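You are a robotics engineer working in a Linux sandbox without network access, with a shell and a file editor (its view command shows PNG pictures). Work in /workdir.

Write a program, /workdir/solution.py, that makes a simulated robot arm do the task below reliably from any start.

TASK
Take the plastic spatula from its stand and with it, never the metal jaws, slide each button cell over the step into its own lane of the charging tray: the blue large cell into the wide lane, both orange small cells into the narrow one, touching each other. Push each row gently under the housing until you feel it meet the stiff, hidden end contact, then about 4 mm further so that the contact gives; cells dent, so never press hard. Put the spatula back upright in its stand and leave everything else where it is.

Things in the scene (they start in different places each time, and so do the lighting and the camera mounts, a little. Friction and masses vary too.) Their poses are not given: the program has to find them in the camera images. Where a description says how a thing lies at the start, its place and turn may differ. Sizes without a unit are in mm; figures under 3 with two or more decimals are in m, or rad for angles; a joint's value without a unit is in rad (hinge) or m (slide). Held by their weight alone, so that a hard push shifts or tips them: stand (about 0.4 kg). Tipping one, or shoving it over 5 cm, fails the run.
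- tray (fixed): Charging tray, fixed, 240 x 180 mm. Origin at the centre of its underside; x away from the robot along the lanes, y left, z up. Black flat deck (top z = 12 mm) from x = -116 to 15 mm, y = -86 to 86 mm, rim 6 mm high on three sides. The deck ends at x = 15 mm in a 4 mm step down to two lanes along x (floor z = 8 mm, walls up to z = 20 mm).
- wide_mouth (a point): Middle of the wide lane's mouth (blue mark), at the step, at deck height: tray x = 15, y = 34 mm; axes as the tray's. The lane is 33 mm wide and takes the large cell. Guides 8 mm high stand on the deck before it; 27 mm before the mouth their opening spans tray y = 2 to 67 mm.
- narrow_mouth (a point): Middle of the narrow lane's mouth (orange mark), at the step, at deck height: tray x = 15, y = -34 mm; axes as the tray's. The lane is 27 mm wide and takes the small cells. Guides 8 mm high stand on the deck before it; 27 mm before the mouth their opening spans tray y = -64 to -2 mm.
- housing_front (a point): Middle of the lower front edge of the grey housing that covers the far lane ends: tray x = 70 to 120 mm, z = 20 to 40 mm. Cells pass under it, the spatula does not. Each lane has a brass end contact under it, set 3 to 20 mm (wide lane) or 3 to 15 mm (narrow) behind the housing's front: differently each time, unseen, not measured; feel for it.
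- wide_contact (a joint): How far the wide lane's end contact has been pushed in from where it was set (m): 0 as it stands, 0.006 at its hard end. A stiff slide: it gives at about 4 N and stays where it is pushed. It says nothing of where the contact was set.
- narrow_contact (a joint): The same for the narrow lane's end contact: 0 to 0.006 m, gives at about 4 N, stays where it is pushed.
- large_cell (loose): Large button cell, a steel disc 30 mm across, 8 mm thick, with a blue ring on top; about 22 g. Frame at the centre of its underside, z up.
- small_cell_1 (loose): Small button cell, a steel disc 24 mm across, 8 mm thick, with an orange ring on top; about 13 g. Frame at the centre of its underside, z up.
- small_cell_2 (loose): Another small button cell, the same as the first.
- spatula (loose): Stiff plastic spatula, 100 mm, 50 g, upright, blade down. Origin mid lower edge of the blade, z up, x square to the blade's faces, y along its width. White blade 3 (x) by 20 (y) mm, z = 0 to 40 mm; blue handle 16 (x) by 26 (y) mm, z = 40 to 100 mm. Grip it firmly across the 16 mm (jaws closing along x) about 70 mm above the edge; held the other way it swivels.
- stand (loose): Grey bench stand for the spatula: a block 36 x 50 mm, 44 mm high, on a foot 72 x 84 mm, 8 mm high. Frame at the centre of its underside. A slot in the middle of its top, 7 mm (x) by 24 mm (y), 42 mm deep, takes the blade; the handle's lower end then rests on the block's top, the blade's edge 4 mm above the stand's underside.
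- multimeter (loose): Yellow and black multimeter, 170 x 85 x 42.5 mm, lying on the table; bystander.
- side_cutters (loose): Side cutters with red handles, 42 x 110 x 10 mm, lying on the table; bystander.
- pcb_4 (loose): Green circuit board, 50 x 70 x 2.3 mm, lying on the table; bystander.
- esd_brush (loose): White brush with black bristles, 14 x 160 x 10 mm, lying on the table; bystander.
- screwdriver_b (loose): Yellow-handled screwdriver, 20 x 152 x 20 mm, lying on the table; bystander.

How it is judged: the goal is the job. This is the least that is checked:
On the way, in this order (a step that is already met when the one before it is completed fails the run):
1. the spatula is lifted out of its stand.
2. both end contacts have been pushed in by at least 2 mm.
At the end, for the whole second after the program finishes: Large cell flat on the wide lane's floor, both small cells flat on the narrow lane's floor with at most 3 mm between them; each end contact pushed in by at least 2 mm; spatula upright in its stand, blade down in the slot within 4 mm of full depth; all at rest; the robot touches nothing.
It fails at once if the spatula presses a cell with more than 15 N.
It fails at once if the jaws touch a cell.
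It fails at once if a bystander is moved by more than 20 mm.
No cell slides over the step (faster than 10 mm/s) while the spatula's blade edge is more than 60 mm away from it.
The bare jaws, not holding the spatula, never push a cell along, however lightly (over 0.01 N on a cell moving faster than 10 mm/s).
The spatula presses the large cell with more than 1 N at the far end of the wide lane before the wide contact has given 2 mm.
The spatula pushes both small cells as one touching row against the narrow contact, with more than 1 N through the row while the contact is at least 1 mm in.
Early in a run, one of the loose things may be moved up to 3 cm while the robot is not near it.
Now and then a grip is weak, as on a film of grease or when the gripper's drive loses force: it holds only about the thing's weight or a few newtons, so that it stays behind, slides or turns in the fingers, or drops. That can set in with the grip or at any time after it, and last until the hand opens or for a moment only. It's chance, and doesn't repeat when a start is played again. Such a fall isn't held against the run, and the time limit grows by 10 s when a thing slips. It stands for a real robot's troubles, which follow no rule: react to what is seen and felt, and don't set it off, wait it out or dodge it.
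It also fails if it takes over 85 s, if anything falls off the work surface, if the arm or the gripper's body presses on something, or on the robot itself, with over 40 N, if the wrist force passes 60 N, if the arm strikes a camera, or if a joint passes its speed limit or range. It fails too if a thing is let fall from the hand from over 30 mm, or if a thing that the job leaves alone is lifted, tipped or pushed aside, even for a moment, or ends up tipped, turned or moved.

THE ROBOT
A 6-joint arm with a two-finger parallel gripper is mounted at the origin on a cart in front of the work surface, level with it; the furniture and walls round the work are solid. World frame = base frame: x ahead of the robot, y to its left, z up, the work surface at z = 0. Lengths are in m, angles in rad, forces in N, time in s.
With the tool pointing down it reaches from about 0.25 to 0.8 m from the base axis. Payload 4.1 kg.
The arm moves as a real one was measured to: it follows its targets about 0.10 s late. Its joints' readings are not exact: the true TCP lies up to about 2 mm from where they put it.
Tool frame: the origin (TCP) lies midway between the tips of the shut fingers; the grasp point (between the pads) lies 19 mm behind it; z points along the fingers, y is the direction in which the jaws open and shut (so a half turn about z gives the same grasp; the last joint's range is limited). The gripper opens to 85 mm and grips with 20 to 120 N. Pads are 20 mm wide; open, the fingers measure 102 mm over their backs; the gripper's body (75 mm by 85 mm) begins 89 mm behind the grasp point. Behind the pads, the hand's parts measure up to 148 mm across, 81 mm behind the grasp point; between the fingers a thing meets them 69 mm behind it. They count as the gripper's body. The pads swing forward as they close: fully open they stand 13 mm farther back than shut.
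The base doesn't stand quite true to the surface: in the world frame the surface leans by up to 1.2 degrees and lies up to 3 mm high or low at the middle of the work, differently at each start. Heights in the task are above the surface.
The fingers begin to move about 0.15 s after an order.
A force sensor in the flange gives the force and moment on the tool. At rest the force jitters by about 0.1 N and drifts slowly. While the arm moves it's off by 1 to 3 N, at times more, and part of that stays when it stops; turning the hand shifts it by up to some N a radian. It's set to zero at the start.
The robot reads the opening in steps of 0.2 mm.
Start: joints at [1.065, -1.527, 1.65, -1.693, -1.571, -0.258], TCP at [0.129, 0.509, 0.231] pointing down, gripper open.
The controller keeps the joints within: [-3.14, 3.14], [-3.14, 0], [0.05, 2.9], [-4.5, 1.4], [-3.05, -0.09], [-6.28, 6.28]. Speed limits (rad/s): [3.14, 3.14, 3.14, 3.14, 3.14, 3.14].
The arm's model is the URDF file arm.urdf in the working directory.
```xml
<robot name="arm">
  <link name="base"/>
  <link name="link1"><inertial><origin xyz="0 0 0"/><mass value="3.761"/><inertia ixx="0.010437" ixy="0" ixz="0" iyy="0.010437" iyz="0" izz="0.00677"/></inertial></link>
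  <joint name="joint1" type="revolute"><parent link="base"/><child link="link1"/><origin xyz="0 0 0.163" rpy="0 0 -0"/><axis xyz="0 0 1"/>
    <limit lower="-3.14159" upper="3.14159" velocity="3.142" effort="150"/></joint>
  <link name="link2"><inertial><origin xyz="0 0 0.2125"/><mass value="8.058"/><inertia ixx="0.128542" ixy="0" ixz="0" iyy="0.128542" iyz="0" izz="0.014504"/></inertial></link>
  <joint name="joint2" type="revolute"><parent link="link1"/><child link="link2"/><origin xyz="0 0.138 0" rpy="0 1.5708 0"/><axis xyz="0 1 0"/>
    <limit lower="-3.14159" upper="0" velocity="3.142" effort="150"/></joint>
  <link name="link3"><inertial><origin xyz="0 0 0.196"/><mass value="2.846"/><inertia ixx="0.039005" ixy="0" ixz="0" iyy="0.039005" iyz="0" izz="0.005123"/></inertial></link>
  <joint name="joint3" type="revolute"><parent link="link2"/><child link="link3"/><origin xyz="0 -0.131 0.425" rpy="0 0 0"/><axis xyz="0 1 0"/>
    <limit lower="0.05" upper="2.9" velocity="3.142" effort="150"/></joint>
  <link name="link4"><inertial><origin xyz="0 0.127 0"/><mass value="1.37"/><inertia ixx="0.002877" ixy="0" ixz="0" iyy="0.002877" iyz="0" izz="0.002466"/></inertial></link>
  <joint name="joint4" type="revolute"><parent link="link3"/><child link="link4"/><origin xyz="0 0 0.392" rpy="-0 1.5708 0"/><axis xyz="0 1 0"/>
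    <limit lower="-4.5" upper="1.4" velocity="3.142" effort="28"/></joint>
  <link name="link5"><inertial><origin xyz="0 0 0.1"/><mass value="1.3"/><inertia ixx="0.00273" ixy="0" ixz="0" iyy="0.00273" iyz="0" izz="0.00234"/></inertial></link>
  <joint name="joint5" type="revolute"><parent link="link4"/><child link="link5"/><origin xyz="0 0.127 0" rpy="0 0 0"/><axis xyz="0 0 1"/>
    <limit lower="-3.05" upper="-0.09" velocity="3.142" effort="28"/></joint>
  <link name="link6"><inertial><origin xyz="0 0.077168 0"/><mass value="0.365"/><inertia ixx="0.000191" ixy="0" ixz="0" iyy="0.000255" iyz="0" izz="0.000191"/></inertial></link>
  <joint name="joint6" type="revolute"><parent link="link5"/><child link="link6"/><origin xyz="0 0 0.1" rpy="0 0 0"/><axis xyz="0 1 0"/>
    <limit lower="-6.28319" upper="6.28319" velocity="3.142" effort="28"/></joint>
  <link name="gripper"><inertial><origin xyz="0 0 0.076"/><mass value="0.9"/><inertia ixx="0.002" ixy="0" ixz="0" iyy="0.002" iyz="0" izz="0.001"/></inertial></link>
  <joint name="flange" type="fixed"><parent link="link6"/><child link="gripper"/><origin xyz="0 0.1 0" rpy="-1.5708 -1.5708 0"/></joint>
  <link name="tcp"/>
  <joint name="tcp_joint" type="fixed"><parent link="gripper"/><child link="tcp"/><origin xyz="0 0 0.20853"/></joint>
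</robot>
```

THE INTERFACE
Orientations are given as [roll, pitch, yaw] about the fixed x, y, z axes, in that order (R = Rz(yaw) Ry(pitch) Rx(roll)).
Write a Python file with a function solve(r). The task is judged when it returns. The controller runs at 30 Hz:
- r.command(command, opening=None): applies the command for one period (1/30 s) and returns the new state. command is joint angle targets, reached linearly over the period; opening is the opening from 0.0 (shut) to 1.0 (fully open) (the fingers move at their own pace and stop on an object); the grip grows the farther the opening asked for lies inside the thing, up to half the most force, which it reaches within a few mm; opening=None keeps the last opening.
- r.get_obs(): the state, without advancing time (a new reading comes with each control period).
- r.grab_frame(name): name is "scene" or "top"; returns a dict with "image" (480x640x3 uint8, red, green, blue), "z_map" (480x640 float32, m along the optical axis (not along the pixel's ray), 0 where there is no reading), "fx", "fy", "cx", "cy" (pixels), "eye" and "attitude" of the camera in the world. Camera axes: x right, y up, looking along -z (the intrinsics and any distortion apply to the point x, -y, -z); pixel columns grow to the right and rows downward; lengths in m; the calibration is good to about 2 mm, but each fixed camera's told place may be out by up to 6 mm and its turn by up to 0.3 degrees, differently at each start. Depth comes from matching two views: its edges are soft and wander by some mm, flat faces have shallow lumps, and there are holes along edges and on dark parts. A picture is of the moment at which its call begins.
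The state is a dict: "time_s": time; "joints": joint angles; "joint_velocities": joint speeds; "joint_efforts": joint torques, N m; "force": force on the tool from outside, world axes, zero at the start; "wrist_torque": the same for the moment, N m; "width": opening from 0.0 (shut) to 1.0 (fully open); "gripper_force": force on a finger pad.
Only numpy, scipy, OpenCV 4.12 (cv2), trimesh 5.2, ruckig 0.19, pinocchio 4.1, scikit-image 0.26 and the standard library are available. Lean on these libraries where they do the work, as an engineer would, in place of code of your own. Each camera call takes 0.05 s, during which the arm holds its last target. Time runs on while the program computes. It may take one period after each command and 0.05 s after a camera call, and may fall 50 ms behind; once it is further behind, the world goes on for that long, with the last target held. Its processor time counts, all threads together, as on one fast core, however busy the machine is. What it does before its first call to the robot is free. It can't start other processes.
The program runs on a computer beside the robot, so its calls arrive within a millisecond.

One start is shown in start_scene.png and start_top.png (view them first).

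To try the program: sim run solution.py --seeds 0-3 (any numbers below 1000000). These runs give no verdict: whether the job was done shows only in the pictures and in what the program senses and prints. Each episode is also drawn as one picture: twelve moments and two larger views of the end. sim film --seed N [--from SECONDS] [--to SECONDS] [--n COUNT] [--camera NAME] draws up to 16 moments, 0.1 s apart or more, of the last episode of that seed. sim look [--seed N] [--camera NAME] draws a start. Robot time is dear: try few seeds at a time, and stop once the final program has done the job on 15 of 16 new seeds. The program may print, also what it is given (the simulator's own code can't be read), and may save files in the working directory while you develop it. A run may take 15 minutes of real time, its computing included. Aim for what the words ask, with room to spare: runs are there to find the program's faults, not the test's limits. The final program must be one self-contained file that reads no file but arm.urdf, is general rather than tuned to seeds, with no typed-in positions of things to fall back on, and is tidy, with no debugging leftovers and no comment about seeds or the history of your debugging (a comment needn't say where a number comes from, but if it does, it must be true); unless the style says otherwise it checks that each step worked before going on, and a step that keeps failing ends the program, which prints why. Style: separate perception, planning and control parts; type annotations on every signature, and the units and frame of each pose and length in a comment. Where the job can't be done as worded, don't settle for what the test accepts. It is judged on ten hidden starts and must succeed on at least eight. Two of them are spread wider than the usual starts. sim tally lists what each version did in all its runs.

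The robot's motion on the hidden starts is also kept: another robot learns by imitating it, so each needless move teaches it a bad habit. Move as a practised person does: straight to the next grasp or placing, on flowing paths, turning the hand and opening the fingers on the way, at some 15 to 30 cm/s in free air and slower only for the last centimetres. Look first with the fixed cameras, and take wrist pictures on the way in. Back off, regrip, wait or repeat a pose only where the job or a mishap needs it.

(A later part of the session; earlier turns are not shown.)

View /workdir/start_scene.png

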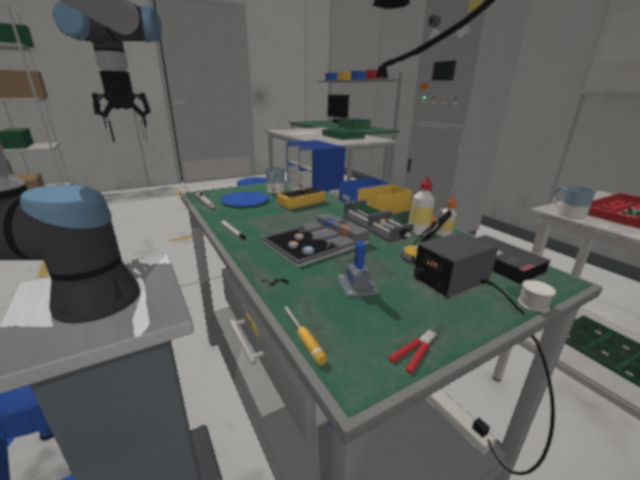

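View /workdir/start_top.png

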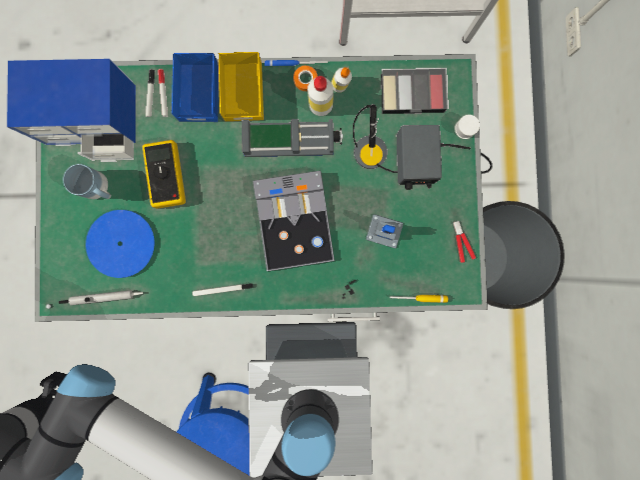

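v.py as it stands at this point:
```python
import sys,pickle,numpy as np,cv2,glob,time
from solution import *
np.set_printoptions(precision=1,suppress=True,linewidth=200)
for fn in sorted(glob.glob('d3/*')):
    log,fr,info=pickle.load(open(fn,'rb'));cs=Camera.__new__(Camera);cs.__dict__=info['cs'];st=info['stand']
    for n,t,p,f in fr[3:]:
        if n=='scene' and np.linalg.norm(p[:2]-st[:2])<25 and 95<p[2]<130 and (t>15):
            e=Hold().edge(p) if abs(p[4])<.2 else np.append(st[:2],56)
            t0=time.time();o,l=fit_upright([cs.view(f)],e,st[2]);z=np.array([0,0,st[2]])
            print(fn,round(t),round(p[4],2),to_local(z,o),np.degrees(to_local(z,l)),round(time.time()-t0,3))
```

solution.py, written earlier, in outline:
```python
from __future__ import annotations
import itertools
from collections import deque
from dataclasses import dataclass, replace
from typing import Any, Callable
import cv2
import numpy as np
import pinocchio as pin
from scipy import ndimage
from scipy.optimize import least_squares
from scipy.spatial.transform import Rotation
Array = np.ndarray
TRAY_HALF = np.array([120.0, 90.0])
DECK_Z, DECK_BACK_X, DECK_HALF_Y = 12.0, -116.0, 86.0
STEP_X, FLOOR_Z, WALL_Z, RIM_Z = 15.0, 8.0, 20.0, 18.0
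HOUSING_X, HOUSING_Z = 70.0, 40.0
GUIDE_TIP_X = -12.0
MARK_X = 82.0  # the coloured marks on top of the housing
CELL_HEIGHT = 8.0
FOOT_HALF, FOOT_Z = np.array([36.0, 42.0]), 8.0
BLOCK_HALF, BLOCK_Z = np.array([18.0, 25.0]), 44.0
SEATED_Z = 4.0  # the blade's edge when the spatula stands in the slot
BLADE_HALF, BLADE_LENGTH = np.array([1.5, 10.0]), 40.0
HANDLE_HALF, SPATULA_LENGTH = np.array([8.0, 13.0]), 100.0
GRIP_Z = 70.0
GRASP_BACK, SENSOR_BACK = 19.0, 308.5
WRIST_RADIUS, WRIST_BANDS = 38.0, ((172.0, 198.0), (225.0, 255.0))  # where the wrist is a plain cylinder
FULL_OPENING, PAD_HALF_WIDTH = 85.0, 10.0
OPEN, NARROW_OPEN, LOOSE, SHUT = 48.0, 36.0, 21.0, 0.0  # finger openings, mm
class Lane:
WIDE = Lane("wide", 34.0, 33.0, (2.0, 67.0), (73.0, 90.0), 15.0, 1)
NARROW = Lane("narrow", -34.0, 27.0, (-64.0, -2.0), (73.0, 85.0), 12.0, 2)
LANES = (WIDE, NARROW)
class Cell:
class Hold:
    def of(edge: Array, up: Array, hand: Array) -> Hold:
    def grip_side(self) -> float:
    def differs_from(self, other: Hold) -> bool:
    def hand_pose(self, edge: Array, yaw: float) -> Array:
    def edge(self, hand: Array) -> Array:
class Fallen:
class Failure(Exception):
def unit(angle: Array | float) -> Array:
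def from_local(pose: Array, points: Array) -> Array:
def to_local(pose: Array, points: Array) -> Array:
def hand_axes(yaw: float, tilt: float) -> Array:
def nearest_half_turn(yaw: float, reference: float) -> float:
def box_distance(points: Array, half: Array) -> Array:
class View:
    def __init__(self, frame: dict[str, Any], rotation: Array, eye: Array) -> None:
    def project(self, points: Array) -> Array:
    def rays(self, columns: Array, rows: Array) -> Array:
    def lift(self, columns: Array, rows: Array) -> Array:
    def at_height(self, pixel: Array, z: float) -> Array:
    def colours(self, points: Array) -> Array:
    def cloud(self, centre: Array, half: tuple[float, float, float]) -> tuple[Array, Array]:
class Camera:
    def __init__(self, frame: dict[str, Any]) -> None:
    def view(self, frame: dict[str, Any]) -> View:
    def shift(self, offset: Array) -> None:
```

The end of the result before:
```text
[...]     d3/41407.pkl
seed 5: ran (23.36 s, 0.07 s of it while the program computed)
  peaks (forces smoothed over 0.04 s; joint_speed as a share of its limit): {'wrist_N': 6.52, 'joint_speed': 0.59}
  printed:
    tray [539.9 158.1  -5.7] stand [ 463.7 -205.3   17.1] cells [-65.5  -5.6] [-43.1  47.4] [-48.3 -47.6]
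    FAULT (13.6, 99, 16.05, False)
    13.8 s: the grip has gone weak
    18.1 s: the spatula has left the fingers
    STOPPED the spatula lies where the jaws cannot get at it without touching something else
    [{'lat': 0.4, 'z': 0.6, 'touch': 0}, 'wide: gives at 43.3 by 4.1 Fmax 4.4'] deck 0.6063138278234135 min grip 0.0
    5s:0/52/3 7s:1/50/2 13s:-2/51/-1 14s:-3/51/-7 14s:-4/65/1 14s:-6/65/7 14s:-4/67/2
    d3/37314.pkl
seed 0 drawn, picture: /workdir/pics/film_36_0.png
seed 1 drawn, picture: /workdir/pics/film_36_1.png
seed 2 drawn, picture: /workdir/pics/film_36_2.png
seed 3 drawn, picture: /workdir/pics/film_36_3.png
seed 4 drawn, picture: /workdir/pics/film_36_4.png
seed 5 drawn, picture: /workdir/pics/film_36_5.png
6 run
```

```bash
cd /workdir; cat > v.py <<'E'
import sys,pickle,numpy as np,cv2,glob,time
from solution import *
np.set_printoptions(precision=1,suppress=True,linewidth=200)
log,fr,info=pickle.load(open('d3/37314.pkl','rb'));cs=Camera.__new__(Camera);cs.__dict__=info['cs'];ct=Camera.__new__(Camera);ct.__dict__=info['ct']
for s,p in log[::3]:
    if 13.4<s['time_s']<18.3: print(round(s['time_s'],2),to_local(info['tray'],p[:3])-[0,0,51],np.degrees(p[3:]),round(s['width']*85,1),s['force'].round(1))
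ims=[]
for n,t,p,f in fr[4:-2]:
    if t<13:continue
    V=(ct if n=='top' else cs).view(f);u,v=V.project(from_local(info['tray'],[-50,0,40])).astype(int);ims.append(cv2.resize(V.image[v-45:v+45,u-45:u+45,::-1],(450,450),interpolation=cv2.INTER_CUBIC))
    if n=='top': print(find_fallen(V,(info['tray']+info['stand'])/2))
cv2.imwrite('o1.png',np.hstack([ims[1],ims[2]]+ims[-2:]))
E
python v.py; sim film --seed 5 --from 13.6 --to 18.2 --n 16 --camera scene
```

View /workdir/o1.png

```text
13.48 [ 7.2 46.8 36.2] [-36.6  -0. ] 14.3 [ 1.2 -0.4 -0.2]
13.58 [-4.8 50.9 36.3] [-46.5  -0. ] 14.3 [ 1.5 -0.1 -0.2]
13.68 [-16.9  55.   36.4] [-56.4  -0. ] 14.3 [ 1.6 -0.8 -0.9]
13.83 [-32.9  60.5  36.5] [-69.4  -0. ] 16.0 [ 0.6 -0.6  0.1]
13.93 [-34.6  61.1  36.7] [-70.6   0. ] 16.0 [ 2.7 -0.5  0.6]
14.03 [-33.1  60.6  36.6] [-69.6   0. ] 16.0 [ 1.7 -0.4  1. ]
14.13 [-33.   60.5  36.6] [-69.4  -0. ] 16.0 [ 1.8 -0.3  0.7]
14.38 [-32.9  60.5  36.6] [-69.4  -0. ] 16.0 [ 1.8 -0.2  0.9]
14.48 [-32.8  60.6  36.6] [-69.4  -0. ] 16.0 [ 1.6 -0.7  0.7]
14.58 [-31.7  61.1  36.4] [-69.4  -0. ] 16.0 [ 1.8 -0.5  0.4]
14.68 [-29.9  62.   35.3] [-69.4   0. ] 16.0 [ 1.8 -0.7  0.7]
14.78 [-28.8  62.5  33.4] [-69.4   0. ] 16.0 [ 2.  -1.   0.5]
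14.88 [-28.6  62.6  31.9] [-69.4  -0. ] 16.0 [ 1.8 -0.4  0.7]
14.98 [-28.5  62.6  31. ] [-69.4   0. ] 16.0 [ 1.7 -0.4  0.8]
15.08 [-28.5  62.6  30.4] [-69.4   0. ] 16.0 [ 1.9 -0.   0.5]
15.18 [-28.5  62.7  29.7] [-69.4   0. ] 16.0 [ 1.5 -0.1  0.7]
15.28 [-28.5  62.7  29. ] [-69.4   0. ] 16.0 [ 1.6 -0.2  0.8]
15.38 [-28.5  62.6  28.3] [-69.4   0. ] 16.0 [ 1.8 -0.5  0.3]
15.48 [-28.5  62.7  27.6] [-69.4   0. ] 16.0 [ 2.  -0.   0.4]
15.58 [-28.5  62.7  26.9] [-69.4   0. ] 16.0 [ 2.  -0.4  0.5]
15.68 [-28.5  62.7  26.2] [-69.4   0. ] 16.0 [ 2.  -0.6  0.4]
15.78 [-28.5  62.6  25.6] [-69.4   0. ] 16.0 [ 2.1 -0.4  0.6]
15.88 [-28.5  62.7  24.9] [-69.4   0. ] 16.0 [ 2.  -0.1  0.7]
15.98 [-28.5  62.7  24.2] [-69.4   0. ] 16.0 [ 1.7 -0.6  0.7]
16.08 [-28.5  62.7  23.5] [-69.4   0. ] 16.0 [ 2.1 -0.4  0.6]
16.18 [-28.6  62.6  22.8] [-69.4  -0. ] 16.0 [ 1.8 -0.7  0.4]
16.28 [-28.5  62.6  22.1] [-69.4   0. ] 16.0 [ 2.5 -0.4  0.7]
16.38 [-28.5  62.6  21.6] [-69.4  -0. ] 16.0 [ 2.  -0.7  0.4]
16.48 [-28.6  62.7  21.3] [-69.4  -0. ] 16.0 [ 2.4 -0.8  0.4]
16.58 [-28.5  62.7  21.4] [-69.4   0. ] 17.5 [ 2.4 -0.8  0.2]
16.68 [-28.5  62.6  21.5] [-69.4  -0. ] 21.0 [ 2.3 -0.9  0.2]
16.78 [-28.5  62.6  21.5] [-69.4   0. ] 21.0 [ 2.3 -0.8  0.3]
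16.88 [-28.6  62.6  21.3] [-69.4   0. ] 21.0 [ 2.3 -0.7  0.4]
16.98 [-29.1  62.3  20.2] [-69.4   0. ] 21.0 [ 2.6 -0.6  0.7]
17.08 [-30.2  61.8  17.8] [-69.4   0. ] 21.0 [ 2.1 -0.6  0.8]
17.18 [-31.6  61.1  15. ] [-69.4  -0. ] 21.0 [ 2.5 -0.2  0.2]
17.28 [-32.5  60.7  12.9] [-69.4  -0. ] 21.0 [ 2.1 -0.4  0.2]
17.38 [-32.9  60.5  12.1] [-69.4  -0. ] 15.0 [ 2.  -0.1  0.3]
17.48 [-33.   60.5  12. ] [-69.4  -0. ] 0.9 [ 2.  -0.4  0. ]
17.58 [-32.9  60.5  12. ] [-69.4   0. ] 0.0 [ 2.1 -0.1  0.2]
17.68 [-33.   60.5  12. ] [-69.4  -0. ] 0.0 [ 2.1 -0.4  0.3]
17.78 [-33.   60.5  12. ] [-69.4   0. ] 0.0 [ 2.  -0.1  0.2]
17.88 [-32.9  60.5  12. ] [-69.4   0. ] 0.0 [ 2.  -0.3  0.5]
17.98 [-33.   60.5  12. ] [-69.4   0. ] 0.0 [ 2.  -0.1  0. ]
18.08 [-33.   60.5  12. ] [-69.4  -0. ] 0.0 [ 2.2 -0.1  0.3]
18.18 [-32.9  60.5  12. ] [-69.4   0. ] 0.0 [ 2.2 -0.3  0.1]
18.28 [-33.   60.4  12. ] [-69.4  -0. ] 0.0 [ 2.2 -0.3 -0.1]
Fallen(centre=array([574.2, 276.1,   5.1]), up=array([ 0.9, -0.3, -0. ]), half_height=np.float64(8.0))
picture: /workdir/pics/part_2_5.png
```

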